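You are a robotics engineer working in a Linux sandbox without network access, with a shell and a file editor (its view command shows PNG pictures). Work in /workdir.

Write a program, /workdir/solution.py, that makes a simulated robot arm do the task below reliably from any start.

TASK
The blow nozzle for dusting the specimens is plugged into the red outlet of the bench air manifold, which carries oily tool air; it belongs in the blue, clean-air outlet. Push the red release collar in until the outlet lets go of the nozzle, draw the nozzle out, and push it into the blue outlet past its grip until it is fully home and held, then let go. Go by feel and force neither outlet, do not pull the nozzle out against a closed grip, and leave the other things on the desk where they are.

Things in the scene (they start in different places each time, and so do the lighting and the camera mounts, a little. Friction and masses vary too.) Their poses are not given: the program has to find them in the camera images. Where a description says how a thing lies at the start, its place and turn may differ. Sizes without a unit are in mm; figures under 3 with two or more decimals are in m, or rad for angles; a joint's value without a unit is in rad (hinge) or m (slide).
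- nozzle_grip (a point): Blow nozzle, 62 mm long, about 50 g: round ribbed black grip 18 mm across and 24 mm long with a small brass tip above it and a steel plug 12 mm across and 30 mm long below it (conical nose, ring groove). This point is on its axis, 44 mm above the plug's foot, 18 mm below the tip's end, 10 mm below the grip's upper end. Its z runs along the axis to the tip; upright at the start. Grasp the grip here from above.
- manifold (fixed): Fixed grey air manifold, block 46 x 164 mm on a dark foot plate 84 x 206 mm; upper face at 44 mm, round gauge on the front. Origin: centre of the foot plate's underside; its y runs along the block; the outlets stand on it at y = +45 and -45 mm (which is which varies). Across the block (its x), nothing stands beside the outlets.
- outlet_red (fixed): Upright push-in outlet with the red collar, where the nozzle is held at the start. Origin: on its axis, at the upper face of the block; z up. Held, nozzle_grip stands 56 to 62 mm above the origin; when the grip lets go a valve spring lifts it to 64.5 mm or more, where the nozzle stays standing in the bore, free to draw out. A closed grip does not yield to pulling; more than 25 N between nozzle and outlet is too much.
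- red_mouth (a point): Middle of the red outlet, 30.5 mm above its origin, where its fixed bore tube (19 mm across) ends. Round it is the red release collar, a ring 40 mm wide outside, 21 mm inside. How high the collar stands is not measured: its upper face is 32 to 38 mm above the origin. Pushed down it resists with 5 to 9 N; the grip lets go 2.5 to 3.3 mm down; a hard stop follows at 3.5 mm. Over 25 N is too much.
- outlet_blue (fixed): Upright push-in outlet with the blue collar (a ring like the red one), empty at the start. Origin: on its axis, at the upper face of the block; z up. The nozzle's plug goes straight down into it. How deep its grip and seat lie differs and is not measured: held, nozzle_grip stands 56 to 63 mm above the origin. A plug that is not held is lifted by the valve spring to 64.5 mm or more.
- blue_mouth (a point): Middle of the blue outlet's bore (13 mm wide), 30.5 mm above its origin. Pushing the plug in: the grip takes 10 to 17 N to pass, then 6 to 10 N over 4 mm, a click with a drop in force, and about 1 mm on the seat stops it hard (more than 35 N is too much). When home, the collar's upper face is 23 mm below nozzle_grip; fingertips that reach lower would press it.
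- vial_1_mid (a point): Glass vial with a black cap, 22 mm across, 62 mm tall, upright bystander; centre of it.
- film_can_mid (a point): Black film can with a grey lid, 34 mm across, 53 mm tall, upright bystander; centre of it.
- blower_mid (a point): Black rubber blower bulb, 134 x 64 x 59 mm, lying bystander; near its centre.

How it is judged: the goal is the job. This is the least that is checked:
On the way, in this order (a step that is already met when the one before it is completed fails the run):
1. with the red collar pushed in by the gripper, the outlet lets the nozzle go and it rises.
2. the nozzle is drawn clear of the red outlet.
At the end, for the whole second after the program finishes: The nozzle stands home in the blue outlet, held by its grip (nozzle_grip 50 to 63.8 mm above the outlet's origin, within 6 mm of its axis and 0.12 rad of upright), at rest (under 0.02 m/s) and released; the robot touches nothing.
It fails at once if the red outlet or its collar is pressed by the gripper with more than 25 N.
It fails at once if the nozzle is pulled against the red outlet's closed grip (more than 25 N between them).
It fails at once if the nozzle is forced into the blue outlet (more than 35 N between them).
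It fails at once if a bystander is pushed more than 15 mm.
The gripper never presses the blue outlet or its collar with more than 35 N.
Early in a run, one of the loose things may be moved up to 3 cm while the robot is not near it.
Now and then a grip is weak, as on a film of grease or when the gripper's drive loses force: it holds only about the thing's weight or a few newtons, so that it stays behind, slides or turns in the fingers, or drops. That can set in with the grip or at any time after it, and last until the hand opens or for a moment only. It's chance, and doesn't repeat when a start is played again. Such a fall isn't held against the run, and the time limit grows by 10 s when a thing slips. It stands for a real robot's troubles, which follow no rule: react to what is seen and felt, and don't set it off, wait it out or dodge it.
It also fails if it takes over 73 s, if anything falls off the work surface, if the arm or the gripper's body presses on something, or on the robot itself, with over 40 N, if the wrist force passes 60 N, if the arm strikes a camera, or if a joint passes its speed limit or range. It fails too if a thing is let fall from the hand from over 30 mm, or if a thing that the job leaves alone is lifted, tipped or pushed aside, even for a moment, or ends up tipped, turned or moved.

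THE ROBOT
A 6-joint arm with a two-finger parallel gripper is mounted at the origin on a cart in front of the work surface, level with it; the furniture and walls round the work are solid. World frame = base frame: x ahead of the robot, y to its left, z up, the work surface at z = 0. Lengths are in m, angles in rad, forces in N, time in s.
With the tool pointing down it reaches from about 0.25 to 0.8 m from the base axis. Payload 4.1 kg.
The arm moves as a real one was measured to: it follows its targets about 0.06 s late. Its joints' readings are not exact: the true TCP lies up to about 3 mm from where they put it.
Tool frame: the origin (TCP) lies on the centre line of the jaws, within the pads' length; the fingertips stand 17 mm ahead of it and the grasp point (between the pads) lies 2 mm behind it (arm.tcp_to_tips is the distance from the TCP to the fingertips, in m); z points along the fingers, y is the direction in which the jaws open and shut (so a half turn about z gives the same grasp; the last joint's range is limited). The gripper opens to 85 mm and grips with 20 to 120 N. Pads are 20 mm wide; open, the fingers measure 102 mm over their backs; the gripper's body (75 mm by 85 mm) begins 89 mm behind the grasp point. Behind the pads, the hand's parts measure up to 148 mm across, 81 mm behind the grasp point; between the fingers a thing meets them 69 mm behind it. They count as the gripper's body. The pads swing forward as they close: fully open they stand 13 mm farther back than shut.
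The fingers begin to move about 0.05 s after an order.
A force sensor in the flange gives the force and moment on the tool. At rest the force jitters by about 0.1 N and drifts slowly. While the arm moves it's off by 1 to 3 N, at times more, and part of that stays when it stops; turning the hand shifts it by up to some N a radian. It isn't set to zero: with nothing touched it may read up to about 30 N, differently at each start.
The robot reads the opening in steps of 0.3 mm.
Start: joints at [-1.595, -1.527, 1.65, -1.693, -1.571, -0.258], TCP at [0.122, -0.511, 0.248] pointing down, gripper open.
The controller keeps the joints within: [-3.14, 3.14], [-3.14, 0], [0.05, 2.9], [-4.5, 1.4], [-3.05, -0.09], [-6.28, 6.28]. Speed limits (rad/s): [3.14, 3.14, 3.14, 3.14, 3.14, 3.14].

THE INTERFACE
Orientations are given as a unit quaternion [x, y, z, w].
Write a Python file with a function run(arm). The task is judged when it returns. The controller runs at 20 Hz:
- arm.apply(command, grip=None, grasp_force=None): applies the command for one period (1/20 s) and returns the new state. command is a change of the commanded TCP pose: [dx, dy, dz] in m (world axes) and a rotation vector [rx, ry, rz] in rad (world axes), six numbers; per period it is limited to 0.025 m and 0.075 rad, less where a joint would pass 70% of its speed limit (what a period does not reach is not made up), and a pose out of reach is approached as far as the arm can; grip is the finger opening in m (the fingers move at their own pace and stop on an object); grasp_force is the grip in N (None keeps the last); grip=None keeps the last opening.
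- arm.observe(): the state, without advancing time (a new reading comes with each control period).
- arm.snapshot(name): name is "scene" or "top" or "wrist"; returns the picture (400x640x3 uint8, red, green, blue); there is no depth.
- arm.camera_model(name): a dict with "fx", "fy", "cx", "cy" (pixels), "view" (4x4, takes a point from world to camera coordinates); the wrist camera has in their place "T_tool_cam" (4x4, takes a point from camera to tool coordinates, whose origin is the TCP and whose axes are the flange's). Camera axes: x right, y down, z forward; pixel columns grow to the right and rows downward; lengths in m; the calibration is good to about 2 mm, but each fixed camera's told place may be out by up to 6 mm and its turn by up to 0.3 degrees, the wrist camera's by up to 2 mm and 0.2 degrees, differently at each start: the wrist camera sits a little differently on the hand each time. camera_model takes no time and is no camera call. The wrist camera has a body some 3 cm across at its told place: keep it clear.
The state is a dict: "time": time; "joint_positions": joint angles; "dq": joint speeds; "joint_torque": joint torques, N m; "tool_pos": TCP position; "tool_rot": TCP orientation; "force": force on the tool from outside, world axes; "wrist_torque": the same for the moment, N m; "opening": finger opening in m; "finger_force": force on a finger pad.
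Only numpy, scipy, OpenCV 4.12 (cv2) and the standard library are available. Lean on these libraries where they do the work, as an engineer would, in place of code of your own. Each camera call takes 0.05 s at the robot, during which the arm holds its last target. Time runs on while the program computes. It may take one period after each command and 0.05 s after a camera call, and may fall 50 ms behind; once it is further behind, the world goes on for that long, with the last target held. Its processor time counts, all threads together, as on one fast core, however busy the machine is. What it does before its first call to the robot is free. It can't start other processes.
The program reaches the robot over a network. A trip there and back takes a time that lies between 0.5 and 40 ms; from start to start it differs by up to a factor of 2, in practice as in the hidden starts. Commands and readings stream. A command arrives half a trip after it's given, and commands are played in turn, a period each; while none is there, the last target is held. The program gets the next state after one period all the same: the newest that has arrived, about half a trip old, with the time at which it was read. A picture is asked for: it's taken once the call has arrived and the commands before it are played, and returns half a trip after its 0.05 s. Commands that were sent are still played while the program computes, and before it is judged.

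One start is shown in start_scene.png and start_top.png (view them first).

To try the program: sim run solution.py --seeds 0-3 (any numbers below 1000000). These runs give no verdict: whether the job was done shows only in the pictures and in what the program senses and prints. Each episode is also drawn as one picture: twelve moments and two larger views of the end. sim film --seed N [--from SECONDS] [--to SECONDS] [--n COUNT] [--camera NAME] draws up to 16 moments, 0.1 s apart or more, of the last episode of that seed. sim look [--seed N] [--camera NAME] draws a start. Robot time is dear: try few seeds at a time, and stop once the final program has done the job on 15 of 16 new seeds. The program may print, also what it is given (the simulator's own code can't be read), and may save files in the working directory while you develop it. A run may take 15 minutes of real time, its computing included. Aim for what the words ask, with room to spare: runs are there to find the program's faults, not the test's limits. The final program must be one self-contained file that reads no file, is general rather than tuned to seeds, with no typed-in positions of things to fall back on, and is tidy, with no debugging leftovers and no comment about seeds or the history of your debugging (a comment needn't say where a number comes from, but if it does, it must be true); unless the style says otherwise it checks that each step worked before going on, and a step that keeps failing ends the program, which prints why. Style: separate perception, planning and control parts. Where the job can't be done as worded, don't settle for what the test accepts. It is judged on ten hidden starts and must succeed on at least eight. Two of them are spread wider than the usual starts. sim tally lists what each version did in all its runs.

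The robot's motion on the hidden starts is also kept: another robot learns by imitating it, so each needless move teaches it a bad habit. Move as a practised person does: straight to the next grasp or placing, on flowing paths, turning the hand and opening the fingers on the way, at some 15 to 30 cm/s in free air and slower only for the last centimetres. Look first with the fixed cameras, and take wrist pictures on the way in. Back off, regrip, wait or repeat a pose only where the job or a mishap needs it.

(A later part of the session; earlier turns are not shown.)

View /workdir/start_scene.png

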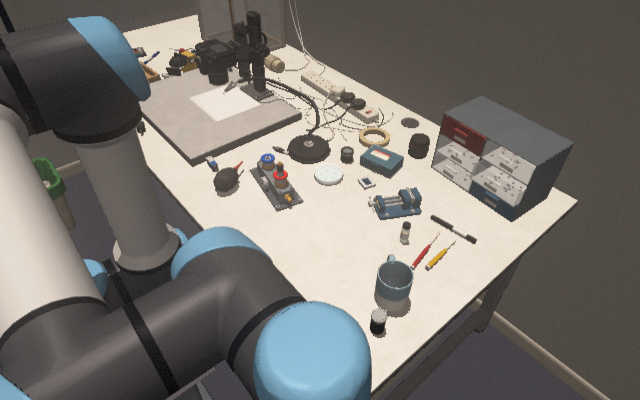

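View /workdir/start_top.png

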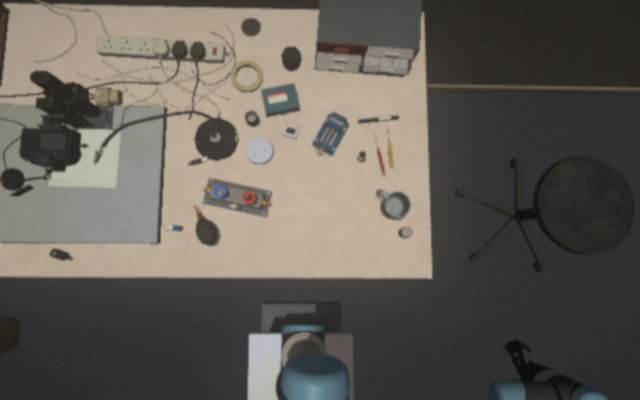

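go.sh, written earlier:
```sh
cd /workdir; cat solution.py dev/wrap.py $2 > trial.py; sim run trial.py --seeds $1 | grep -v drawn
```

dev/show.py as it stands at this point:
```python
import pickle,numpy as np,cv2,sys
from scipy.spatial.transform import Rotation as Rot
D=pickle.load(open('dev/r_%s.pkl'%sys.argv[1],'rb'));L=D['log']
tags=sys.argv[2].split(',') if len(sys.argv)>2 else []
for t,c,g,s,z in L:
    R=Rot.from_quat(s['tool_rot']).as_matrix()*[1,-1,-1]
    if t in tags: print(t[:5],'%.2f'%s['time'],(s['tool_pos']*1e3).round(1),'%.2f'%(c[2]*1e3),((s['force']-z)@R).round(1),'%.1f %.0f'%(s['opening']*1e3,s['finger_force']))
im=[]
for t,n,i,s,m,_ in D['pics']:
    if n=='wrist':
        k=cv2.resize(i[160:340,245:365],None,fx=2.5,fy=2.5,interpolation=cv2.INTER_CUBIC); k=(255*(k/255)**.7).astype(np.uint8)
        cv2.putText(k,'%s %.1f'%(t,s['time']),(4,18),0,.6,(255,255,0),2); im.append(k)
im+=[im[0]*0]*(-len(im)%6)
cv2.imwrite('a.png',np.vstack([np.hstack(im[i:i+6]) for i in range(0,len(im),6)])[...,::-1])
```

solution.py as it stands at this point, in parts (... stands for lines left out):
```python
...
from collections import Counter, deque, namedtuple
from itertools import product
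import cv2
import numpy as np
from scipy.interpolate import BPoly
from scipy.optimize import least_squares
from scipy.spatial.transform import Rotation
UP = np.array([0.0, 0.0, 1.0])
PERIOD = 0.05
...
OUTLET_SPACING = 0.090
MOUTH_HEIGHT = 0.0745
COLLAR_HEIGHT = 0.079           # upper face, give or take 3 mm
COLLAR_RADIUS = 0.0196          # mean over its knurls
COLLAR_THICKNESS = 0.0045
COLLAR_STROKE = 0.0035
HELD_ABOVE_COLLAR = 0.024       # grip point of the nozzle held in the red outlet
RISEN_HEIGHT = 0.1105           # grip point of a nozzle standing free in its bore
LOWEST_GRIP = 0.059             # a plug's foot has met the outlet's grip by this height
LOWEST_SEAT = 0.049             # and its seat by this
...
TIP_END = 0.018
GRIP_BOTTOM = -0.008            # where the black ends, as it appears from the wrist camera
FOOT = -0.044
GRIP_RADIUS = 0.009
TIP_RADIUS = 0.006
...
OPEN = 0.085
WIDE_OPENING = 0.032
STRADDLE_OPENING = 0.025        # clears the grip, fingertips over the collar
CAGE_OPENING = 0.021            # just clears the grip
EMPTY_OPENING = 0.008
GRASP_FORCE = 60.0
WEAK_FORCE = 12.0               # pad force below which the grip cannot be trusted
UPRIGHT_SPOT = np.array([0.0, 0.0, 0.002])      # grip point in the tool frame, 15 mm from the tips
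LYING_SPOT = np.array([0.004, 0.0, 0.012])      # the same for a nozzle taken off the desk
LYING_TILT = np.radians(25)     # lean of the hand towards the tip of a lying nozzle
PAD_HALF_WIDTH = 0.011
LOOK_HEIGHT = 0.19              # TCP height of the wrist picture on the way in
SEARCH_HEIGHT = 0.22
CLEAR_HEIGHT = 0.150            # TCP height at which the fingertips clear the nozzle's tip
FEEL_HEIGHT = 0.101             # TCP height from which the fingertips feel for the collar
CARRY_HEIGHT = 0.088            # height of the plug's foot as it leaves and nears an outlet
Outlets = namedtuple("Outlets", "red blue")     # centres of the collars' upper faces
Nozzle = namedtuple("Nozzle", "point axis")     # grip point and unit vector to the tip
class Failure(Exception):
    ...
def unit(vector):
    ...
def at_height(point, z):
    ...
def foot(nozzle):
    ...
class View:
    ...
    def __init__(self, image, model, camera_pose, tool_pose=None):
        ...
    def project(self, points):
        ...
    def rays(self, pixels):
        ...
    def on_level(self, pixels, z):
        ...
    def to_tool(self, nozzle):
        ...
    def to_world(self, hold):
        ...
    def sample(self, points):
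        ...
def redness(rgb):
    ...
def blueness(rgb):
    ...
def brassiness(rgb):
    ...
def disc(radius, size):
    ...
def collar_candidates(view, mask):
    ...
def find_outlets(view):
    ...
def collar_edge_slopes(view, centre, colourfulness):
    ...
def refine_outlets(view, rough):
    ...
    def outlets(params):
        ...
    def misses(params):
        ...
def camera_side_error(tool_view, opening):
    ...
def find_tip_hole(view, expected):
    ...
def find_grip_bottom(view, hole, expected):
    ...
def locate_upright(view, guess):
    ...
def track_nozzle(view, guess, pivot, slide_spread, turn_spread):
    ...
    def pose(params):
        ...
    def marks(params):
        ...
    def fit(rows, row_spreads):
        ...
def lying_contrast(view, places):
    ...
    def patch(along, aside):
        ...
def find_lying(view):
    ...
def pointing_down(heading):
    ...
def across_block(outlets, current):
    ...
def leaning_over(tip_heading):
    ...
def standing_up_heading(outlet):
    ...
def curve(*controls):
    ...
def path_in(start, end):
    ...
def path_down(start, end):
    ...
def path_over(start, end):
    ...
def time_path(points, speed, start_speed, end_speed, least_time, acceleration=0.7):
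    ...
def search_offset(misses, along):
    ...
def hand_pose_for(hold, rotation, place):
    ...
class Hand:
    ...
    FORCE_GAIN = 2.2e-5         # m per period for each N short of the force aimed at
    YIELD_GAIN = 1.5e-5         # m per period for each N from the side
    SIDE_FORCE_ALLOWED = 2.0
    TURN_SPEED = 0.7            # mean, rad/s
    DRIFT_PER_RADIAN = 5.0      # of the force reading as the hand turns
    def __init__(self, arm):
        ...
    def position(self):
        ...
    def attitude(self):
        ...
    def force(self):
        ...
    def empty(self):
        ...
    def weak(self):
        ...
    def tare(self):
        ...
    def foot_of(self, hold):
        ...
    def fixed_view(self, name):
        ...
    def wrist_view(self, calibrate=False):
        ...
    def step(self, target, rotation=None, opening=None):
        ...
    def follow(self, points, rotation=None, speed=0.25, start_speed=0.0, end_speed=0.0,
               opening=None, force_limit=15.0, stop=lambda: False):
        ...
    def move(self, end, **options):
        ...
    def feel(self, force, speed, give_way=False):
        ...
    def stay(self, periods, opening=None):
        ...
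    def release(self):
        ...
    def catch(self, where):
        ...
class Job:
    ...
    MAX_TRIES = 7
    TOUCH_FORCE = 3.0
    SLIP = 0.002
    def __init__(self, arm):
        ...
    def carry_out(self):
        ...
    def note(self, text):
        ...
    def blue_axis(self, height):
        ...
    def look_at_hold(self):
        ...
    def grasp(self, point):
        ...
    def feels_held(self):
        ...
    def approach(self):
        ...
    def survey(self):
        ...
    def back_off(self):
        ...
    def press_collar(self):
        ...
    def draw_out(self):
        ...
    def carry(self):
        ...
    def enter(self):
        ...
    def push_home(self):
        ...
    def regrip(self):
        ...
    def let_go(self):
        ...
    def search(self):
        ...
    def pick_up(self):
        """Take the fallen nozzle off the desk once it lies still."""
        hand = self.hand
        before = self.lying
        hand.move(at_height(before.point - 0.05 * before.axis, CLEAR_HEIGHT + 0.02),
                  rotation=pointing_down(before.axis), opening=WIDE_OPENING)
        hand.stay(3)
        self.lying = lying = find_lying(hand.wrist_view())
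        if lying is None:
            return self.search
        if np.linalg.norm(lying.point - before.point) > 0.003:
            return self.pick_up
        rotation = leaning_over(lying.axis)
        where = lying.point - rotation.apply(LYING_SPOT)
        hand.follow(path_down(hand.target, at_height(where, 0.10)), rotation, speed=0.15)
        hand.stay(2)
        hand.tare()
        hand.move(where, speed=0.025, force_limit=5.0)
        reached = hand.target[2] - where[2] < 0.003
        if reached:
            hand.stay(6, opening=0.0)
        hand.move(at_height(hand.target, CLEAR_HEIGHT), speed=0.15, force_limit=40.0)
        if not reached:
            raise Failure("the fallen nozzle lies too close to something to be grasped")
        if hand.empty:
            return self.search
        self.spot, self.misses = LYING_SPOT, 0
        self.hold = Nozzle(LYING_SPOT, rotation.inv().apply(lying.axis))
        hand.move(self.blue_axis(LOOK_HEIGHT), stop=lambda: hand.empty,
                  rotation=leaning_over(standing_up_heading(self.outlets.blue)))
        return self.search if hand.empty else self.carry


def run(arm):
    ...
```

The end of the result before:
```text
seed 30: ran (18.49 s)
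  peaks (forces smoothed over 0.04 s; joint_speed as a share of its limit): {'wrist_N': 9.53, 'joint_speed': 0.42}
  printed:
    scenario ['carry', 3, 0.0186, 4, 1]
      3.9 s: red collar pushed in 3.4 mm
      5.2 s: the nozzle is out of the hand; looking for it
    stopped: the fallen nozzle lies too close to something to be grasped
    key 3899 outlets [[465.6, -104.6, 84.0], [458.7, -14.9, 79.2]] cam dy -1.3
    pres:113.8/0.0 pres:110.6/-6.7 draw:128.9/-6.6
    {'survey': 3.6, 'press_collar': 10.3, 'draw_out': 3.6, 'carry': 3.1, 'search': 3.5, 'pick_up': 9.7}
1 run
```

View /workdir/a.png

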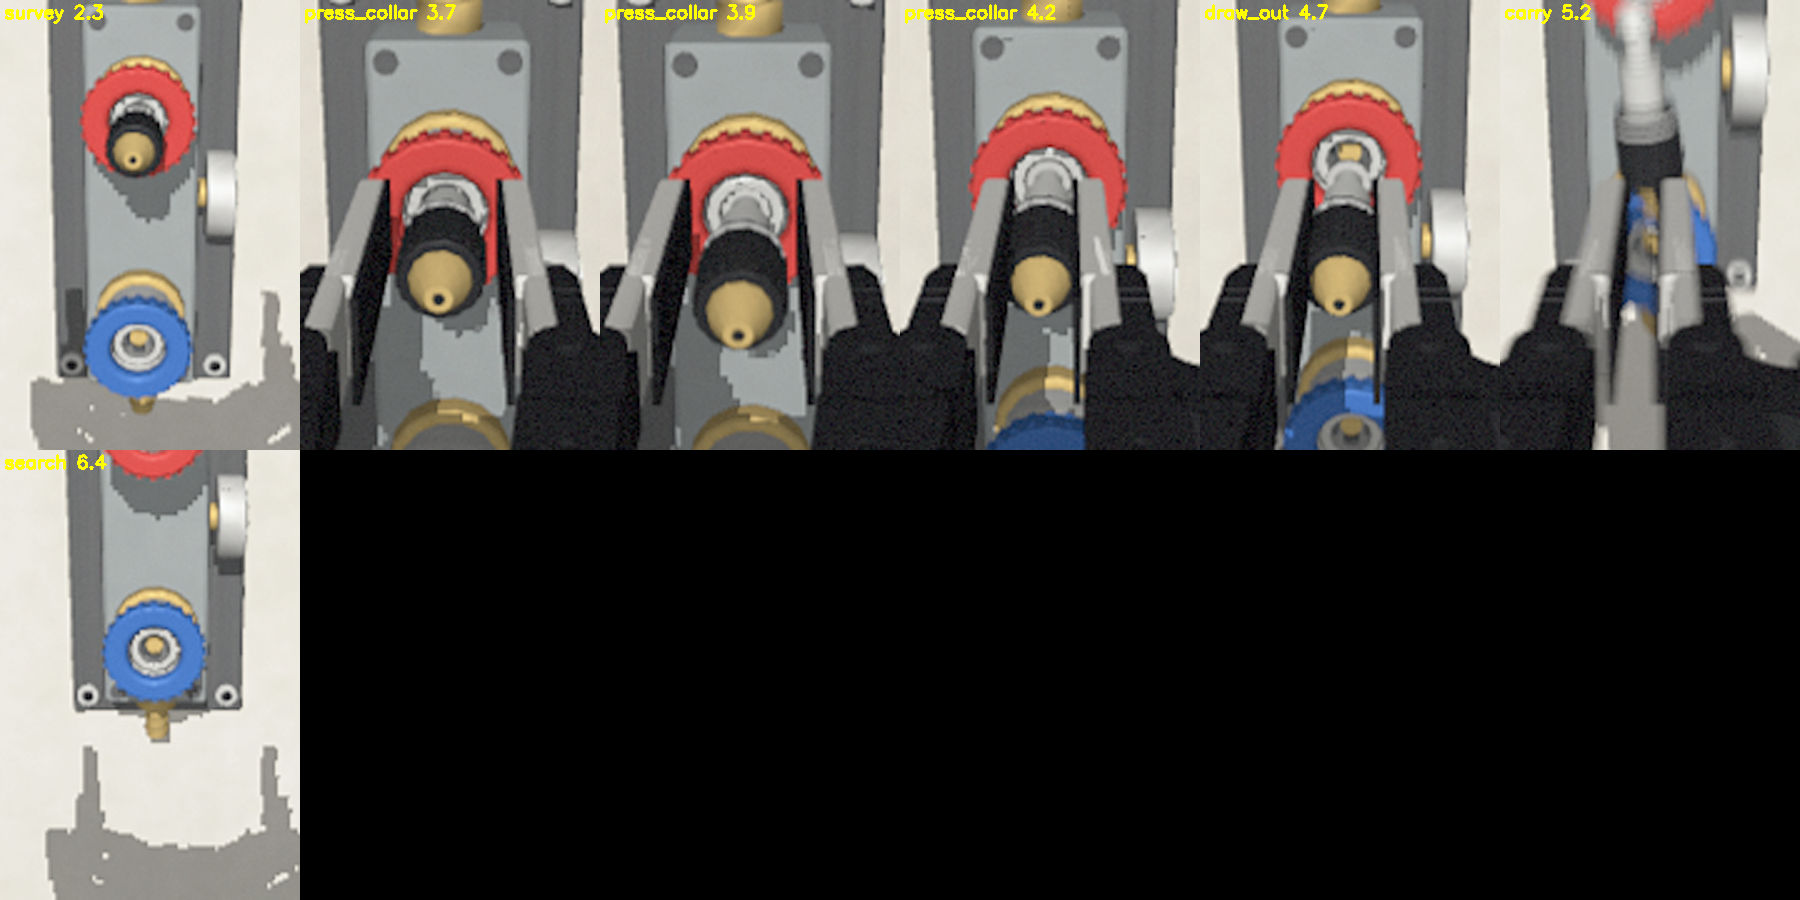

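```bash
cd /workdir; python3 dev/show.py 3899 pick_up | tail -50 | head -30; cp $(ls -t pics/film_*_30.png | head -1) b.png
```

View /workdir/b.png

```text
pick_ 14.74 [749.2  28.4  59.5] -1.24 [0.1 0.1 0.7] 32.0 0
pick_ 14.79 [749.2  28.4  58.3] -1.24 [-0.1 -0.1  0.5] 32.0 0
pick_ 14.84 [749.2  28.4  57. ] -1.24 [ 0.6 -0.1  1.1] 32.0 0
pick_ 14.89 [749.2  28.4  55.8] -1.24 [-0.9  0.1  0.9] 32.0 0
pick_ 14.94 [749.2  28.4  54.5] -1.24 [-0.8 -0.2 -0. ] 32.0 0
pick_ 14.99 [749.2  28.4  53.3] -1.24 [-1.1 -0.5  0.1] 32.0 0
pick_ 15.04 [749.2  28.4  52. ] -1.24 [-0.4 -0.2  0.7] 32.0 0
pick_ 15.09 [749.2  28.4  50.8] -1.24 [-0.7 -0.   0.7] 32.0 0
pick_ 15.14 [749.2  28.4  49.6] -1.24 [-0.7 -0.1  0.7] 32.0 0
pick_ 15.19 [749.2  28.4  48.3] -1.24 [-1.2 -0.  -0.3] 32.0 0
pick_ 15.24 [749.2  28.4  47.1] -1.24 [-1.2 -0.1  0.1] 32.0 0
pick_ 15.29 [749.2  28.4  45.8] -1.24 [-0.8  1.   0.2] 32.0 0
pick_ 15.34 [749.2  28.4  44.6] -1.24 [-1.   0.5  0.3] 32.0 0
pick_ 15.39 [749.2  28.4  43.3] -1.24 [-0.8  0.7  0.3] 32.0 0
pick_ 15.44 [749.2  28.4  42.1] -1.24 [-0.1  0.9  0.3] 32.0 0
pick_ 15.49 [749.2  28.4  40.8] -1.24 [-0.2  0.9 -0.6] 32.0 0
pick_ 15.54 [749.2  28.4  39.6] -1.24 [-0.5  0.7  0.7] 32.0 0
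pick_ 15.59 [749.2  28.4  38.3] -1.24 [-0.7  0.8  0.6] 32.0 0
pick_ 15.64 [749.2  28.4  37.1] -1.24 [-0.5  0.4  0.9] 32.0 0
pick_ 15.69 [749.2  28.4  35.9] -1.24 [-0.2  0.4  1.5] 32.0 0
pick_ 15.74 [749.2  28.4  34.6] -1.24 [-0.2  0.2  0.4] 32.0 0
pick_ 15.79 [749.2  28.4  33.4] -1.24 [ 0.  -0.1  0.6] 32.0 0
pick_ 15.84 [749.2  28.4  32.1] -1.24 [-0.1  0.1  0.6] 32.0 0
pick_ 15.89 [749.2  28.4  30.9] -1.24 [-1.1  0.2  0.3] 32.0 0
pick_ 15.94 [749.2  28.4  29.6] -1.24 [-0.3  0.3  0.1] 32.0 0
pick_ 15.99 [749.2  28.4  28.4] -1.24 [-0.3  0.6 -0.3] 32.0 0
pick_ 16.04 [749.2  28.4  27.2] -1.24 [-0.6  0.7  0.4] 32.0 0
pick_ 16.09 [749.2  28.4  26. ] -1.24 [-1.8  1.   5.3] 32.0 3
pick_ 16.14 [749.5  28.3  25.7] 1.45 [-2.1  3.3  8.9] 32.0 4
pick_ 16.19 [749.3  28.3  26.2] 0.86 [-1.3  1.6  1.8] 32.0 1
```

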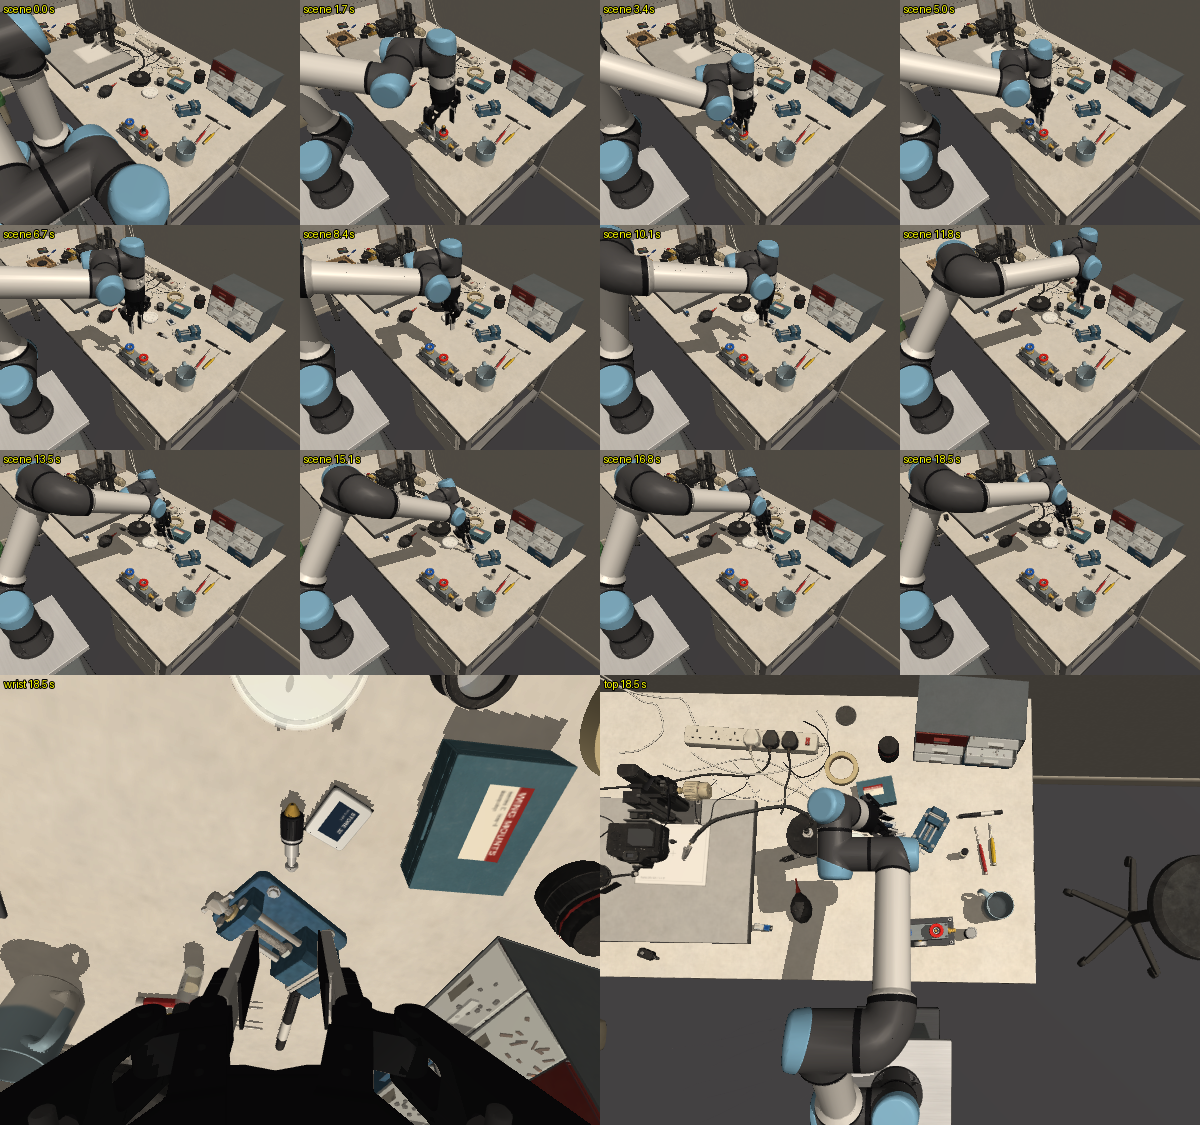

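```bash
cd /workdir; python3 - <<'E'
s=open('solution.py').read()
def rep(a,b):
    global s
    assert s.count(a)==1,a
    s=s.replace(a,b)
rep("""        hand.move(where, speed=0.025, force_limit=5.0)
        reached = hand.target[2] - where[2] < 0.003
        if reached:
            hand.stay(6, opening=0.0)
""","""        if not hand.move(where, speed=0.025, force_limit=5.0):
            hand.step(hand.target + 0.0005 * UP)
        reached = hand.target[2] - where[2] < 0.0055
        if reached:
            hand.stay(6, opening=0.0)
        self.hold = Nozzle(*rotation.inv().apply([lying.point - hand.target, lying.axis]))
""")
rep("        self.hold = Nozzle(LYING_SPOT, rotation.inv().apply(lying.axis))\n","")
open('solution.py','w').write(s)
E
echo '[["carry",6,0.0186,4,1]]' > dev/queue.json;  bash dev/go.sh 2 dev/fault.py | tee dev/out.txt; echo '[["carry",9,0.0186,4,1]]' > dev/queue.json;  bash dev/go.sh 19 dev/fault.py | tee -a dev/out.txt; python3 -c "
import cv2,glob,os,numpy as np
cv2.imwrite('b.png',np.hstack([cv2.imread(max(glob.glob('pics/film_*_%d.png'%s),key=os.path.getmtime)) for s in (2,19)]))"
```

View /workdir/b.png

```text
seed 2: ran (29.06 s)
  peaks (forces smoothed over 0.04 s; joint_speed as a share of its limit): {'wrist_N': 22.36, 'joint_speed': 0.43}
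  printed:
    scenario ['carry', 6, 0.0186, 4, 1]
      4.7 s: red collar pushed in 3.2 mm
      6.3 s: the nozzle is out of the hand; looking for it
     23.2 s: plug 4.9 mm into the blue outlet, at 22 N
     23.8 s: the plug missed the bore
     26.6 s: plug 14.6 mm into the blue outlet, at 16 N
     27.8 s: nozzle held in the blue outlet
    key 1015 outlets [[604.2, 50.8, 78.7], [575.5, -34.5, 82.3]] cam dy -1.6
    pres:108.7/0.0 pres:110.5/0.0 draw:128.6/-0.0 carr:133.0/-0.0 push:113.7/0.8 push:103.9/-0.0 let_:105.2/0.0
    {'survey': 3.2, 'press_collar': 10.7, 'draw_out': 3.8, 'carry': 4.2, 'search': 3.3, 'pick_up': 12.4, 'enter': 1.7, 'push_home': 22.5, 'let_go': 8.9}
1 run
seed 19: ran (18.12 s)
  peaks (forces smoothed over 0.04 s; joint_speed as a share of its limit): {'wrist_N': 9.56, 'joint_speed': 0.43}
  printed:
    scenario ['carry', 9, 0.0186, 4, 1]
      4.8 s: red collar pushed in 3.4 mm
      6.5 s: the nozzle is out of the hand; looking for it
     12.3 s: the nozzle is out of the hand; looking for it
    stopped: the nozzle has fallen where it cannot be seen or grasped
    key 7538 outlets [[494.3, 138.3, 81.4], [525.3, 222.7, 77.1]] cam dy -0.1
    pres:106.9/0.0 pres:110.5/-6.6 draw:128.4/-6.6
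    {'survey': 2.7, 'press_collar': 9.2, 'draw_out': 3.6, 'carry': 3.7, 'search': 5.3, 'pick_up': 6.6}
1 run
```

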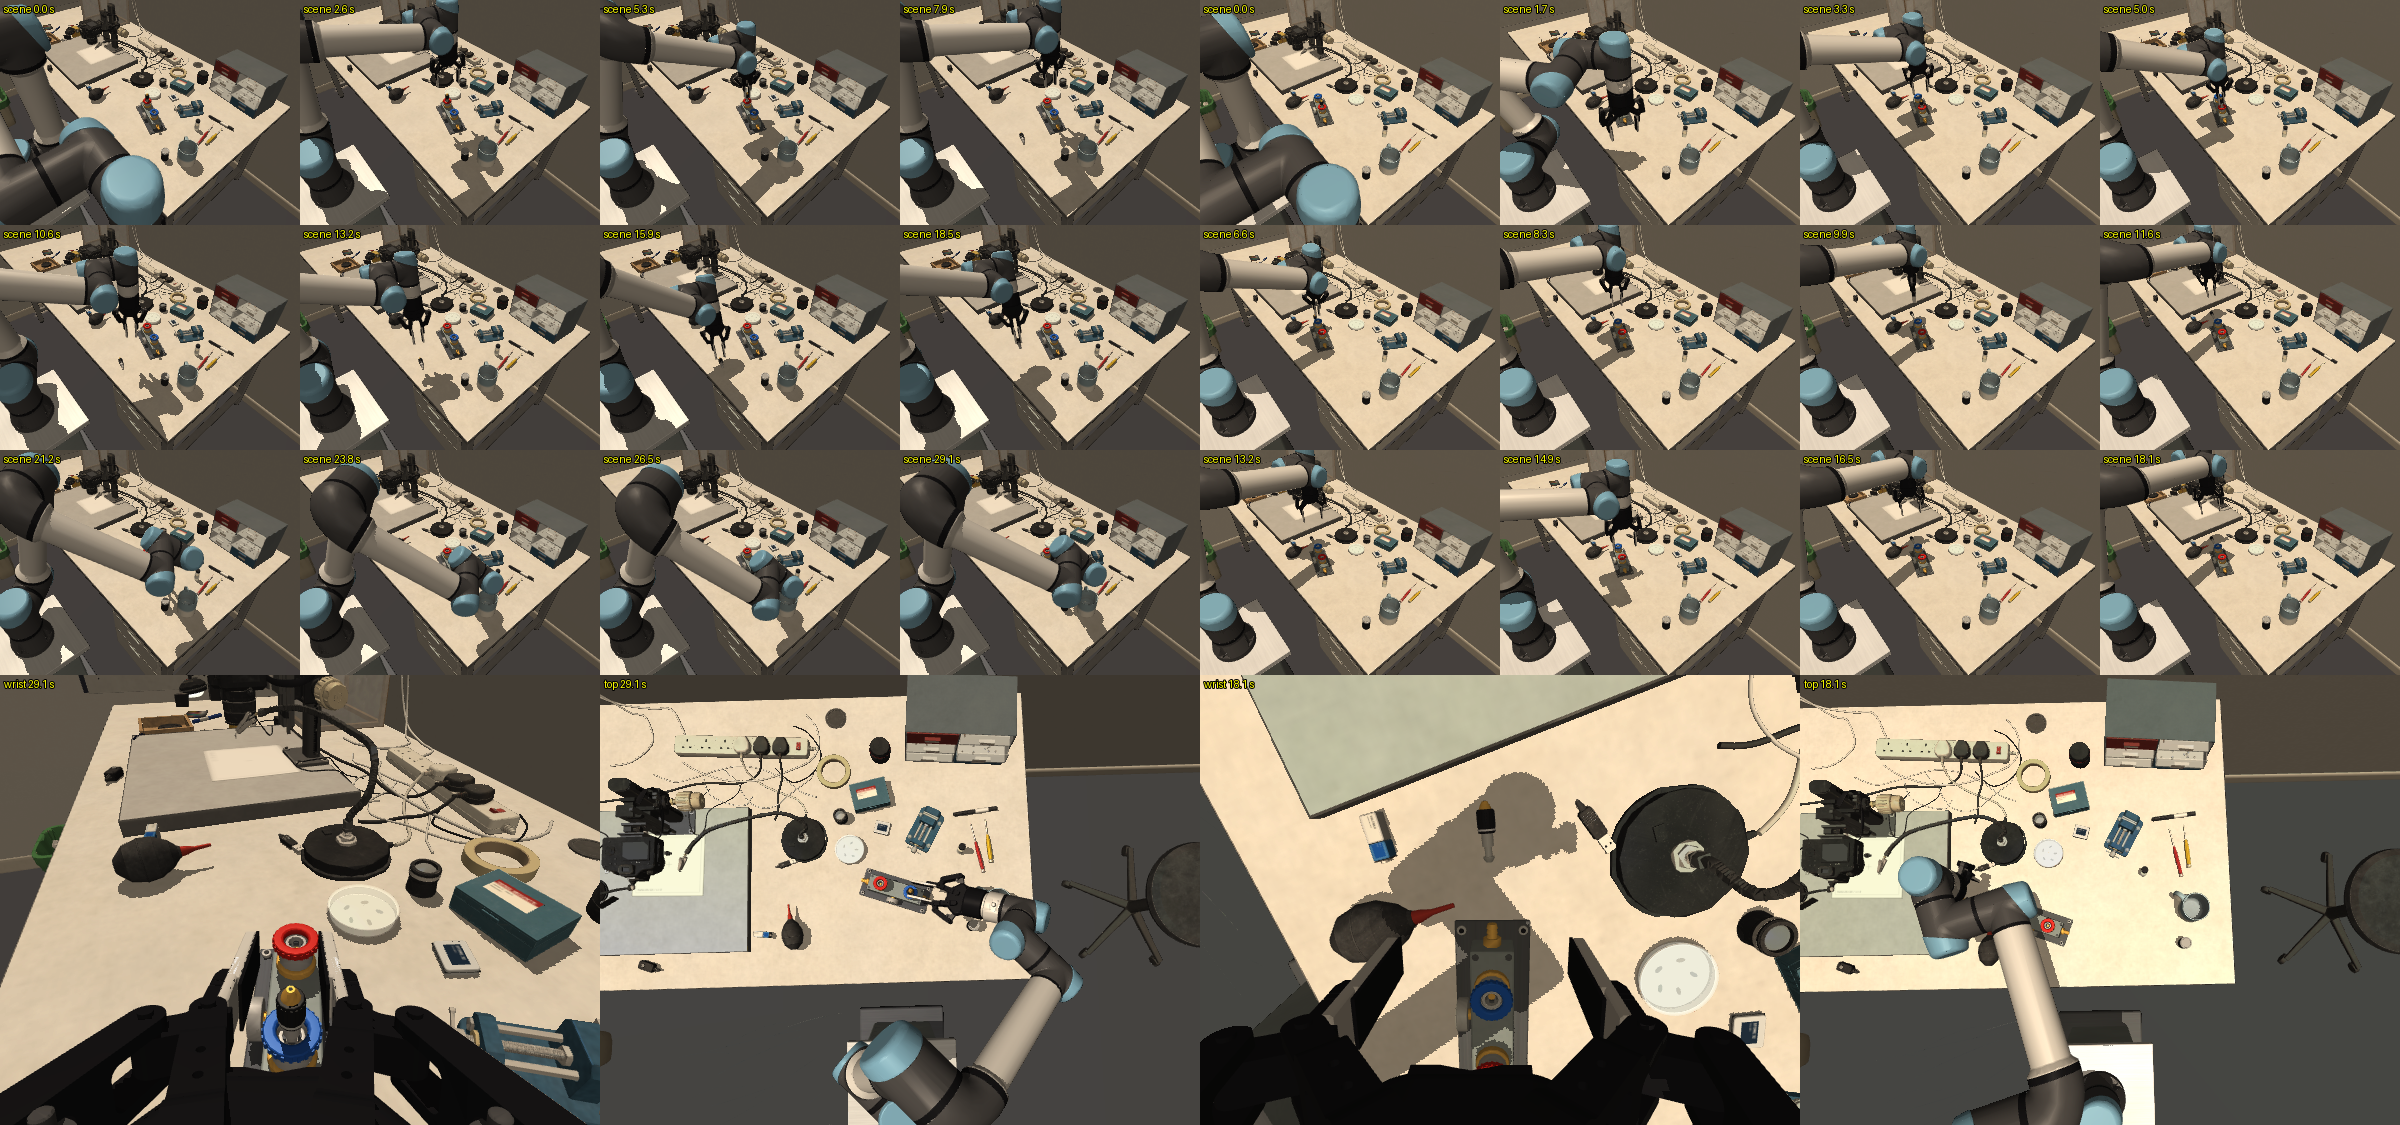

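```bash
cd /workdir; python3 dev/show.py 1015 push_home,enter | awk 'NR%2==0' | head -70; cat > dev/t7.py <<'E'
exec(open('dev/t1.py').read().split('for f in')[0])
import solution as S
lc=S.lying_contrast
def spy(v,p):
    c=lc(v,p); print('   ',len(p),c.max(),p[c.argmax()]); return c
S.lying_contrast=spy
r=[]
for t,n,i,s,m,mt in pickle.load(open('dev/r_%s.pkl'%sys.argv[1],'rb'))['pics']:
    if t in('search','pick_up'):
        print(t); print(find_lying(wv(i,s,dict(m,T_tool_cam=mt)))); k=i.copy(); k[brassiness(i.astype(np.float32))>.6]=(255,0,255); r.append(k)
r+=[r[0]*0]*(-len(r)%3)
cv2.imwrite('b.png',np.vstack([np.hstack(r[i:i+3]) for i in range(0,len(r),3)])[...,::-1])
E
python3 dev/t7.py 7538
```

View /workdir/b.png

View /workdir/a.png

```text
enter 22.02 [571.9 -46.7 132.7] -2.48 [ 0.5 -1.   1.2] 12.1 61
enter 22.12 [571.9 -46.7 128.1] -2.80 [1.  0.  0.2] 12.1 61
push_ 22.22 [571.8 -46.6 123.4] -0.60 [-0.7  0.1 -1.3] 12.1 61
push_ 22.32 [571.9 -46.7 121.8] -0.60 [-0.   0.1 -0.2] 12.1 61
push_ 22.42 [571.9 -46.7 120.7] -0.60 [-0.1 -0.1  0.6] 12.1 61
push_ 22.52 [571.9 -46.7 119.5] -0.60 [-0.5  0.1 -0.1] 12.1 61
push_ 22.62 [571.9 -46.7 118.3] -0.60 [ 0.1 -0.1  0.4] 12.1 61
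push_ 22.72 [571.9 -46.7 117.1] -0.60 [0.9 0.1 0.7] 12.1 61
push_ 22.82 [572.  -46.8 116. ] -1.00 [3.3 0.2 4. ] 12.1 62
push_ 22.92 [572.3 -47.  115.2] -0.26 [13.5  2.7 10.6] 12.1 62
push_ 23.02 [572.4 -47.1 115. ] -0.16 [15.8  3.  11.9] 12.1 62
push_ 23.12 [572.4 -47.2 114.8] -0.11 [17.   3.3 13.1] 12.1 62
push_ 23.27 [572.3 -47.2 114.8] 0.60 [16.5  2.8 12.5] 12.1 62
push_ 23.38 [572.1 -47.3 115.2] 0.48 [ 5.7 -0.6  5.1] 12.1 62
push_ 23.48 [571.8 -47.2 115.7] 0.30 [ 2.3 -0.1  2.9] 12.1 62
push_ 23.57 [571.7 -47.1 116.1] 0.25 [ 0.7 -0.1  1.2] 12.1 62
push_ 23.68 [571.6 -47.  116.5] 0.20 [ 0.3  0.1 -0.1] 12.1 61
push_ 23.77 [571.6 -47.  116.8] 0.20 [ 0.2  0.1 -0.5] 12.1 61
push_ 23.88 [571.6 -46.9 117.3] 0.65 [-0.1  0.1 -0.4] 12.1 61
push_ 23.98 [571.6 -46.9 118.6] 0.94 [-0.5  0.3 -0.8] 12.1 61
push_ 24.07 [571.6 -46.9 120.5] 0.94 [-0.3 -0.3 -1. ] 12.1 61
push_ 24.18 [571.6 -46.9 122.3] 0.65 [ 0.  -0.6 -1.6] 12.1 61
enter 24.27 [571.4 -47.9 123.3] -0.65 [-0.4 -0.   0.9] 12.1 61
push_ 24.38 [571.1 -49.1 122. ] -0.60 [-0.5  0.1  0.5] 12.1 61
push_ 24.48 [571.1 -49.1 120.8] -0.60 [ 0.6 -0.2  0. ] 12.1 61
push_ 24.57 [571.1 -49.1 119.6] -0.60 [ 0.3 -0.3  0.1] 12.1 61
push_ 24.68 [571.1 -49.1 118.4] -0.60 [-0.2 -0.1  0.3] 12.1 61
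push_ 24.77 [571.1 -49.1 117.2] -0.60 [ 0.1  0.4 -0.4] 12.1 61
push_ 24.88 [571.1 -49.1 116. ] -0.60 [ 0.5 -0.3  0.2] 12.1 61
push_ 24.98 [571.1 -49.1 114.6] -1.00 [0.9 0.1 1.9] 12.1 61
push_ 25.07 [571.4 -49.3 113.2] -0.38 [8.2 1.3 8.4] 12.1 62
push_ 25.18 [571.4 -49.4 112.3] -0.29 [9.4 1.7 8.7] 12.1 62
push_ 25.27 [571.4 -49.5 111.9] -0.27 [10.3  2.1  9.3] 12.1 62
push_ 25.38 [571.3 -49.6 111.3] -0.26 [3.2 0.5 4.5] 12.1 62
push_ 25.48 [571.2 -49.6 110.4] -0.40 [4.9 0.8 6. ] 12.1 62
push_ 25.57 [571.2 -49.6 109.6] -0.39 [5.2 0.1 6.1] 12.1 62
push_ 25.68 [571.2 -49.6 108.8] -0.26 [ 5.3 -0.1  5.9] 12.1 62
push_ 25.77 [571.2 -49.7 108.2] -0.26 [5.4 0.2 5.9] 12.1 62
push_ 25.88 [571.2 -49.7 107.7] -0.26 [ 5.6 -0.1  5.8] 12.1 62
push_ 25.98 [571.2 -49.7 107.2] -0.25 [ 5.7 -0.4  5.8] 12.1 62
push_ 26.07 [571.2 -49.7 106.7] -0.25 [ 6.  -0.3  5.7] 12.1 62
push_ 26.18 [571.2 -49.7 106.2] -0.25 [ 5.4 -0.5  4.8] 12.1 62
push_ 26.27 [571.2 -49.7 105.7] -0.32 [ 5.2 -0.1  4.7] 12.1 62
push_ 26.38 [571.2 -49.7 105.1] -0.27 [7.5 0.5 5.9] 12.1 62
push_ 26.48 [571.3 -49.7 104.9] -0.15 [12.2  1.7  8.5] 12.1 62
push_ 26.64 [571.3 -49.7 104.9] 0.57 [12.8  1.8  8.9] 12.1 62
push_ 26.74 [571.1 -49.7 105.3] 0.40 [ 4.  -0.6  4.3] 12.1 62
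push_ 26.84 [571.1 -49.7 105.9] 0.32 [ 0.7 -1.4  2.1] 12.1 61
push_ 26.94 [570.9 -49.7 106.1] 0.15 [-5.  -2.9 -1.3] 12.1 61
search
    180 1.3086119 [0.58 0.39 1.4 ]
    343 1.5480027 [0.58 0.39 1.4 ]
Nozzle(point=array([0.58, 0.39, 0.01]), axis=array([0.22, 0.98, 0.  ]))
pick_up
    108 0.8382046 [0.58 0.38 1.4 ]
    343 0.85597426 [0.58 0.38 1.25]
None
search
    144 0.14571607 [0.48 0.11 1.05]
    343 0.28725183 [0.48 0.11 1.05]
None
search
    108 0.283181 [0.52 0.23 4.71]
    343 0.3448242 [0.52 0.23 4.56]
None
search
    72 0.291776 [0.52 0.2  3.49]
    343 0.35416287 [0.52 0.2  3.44]
None
```

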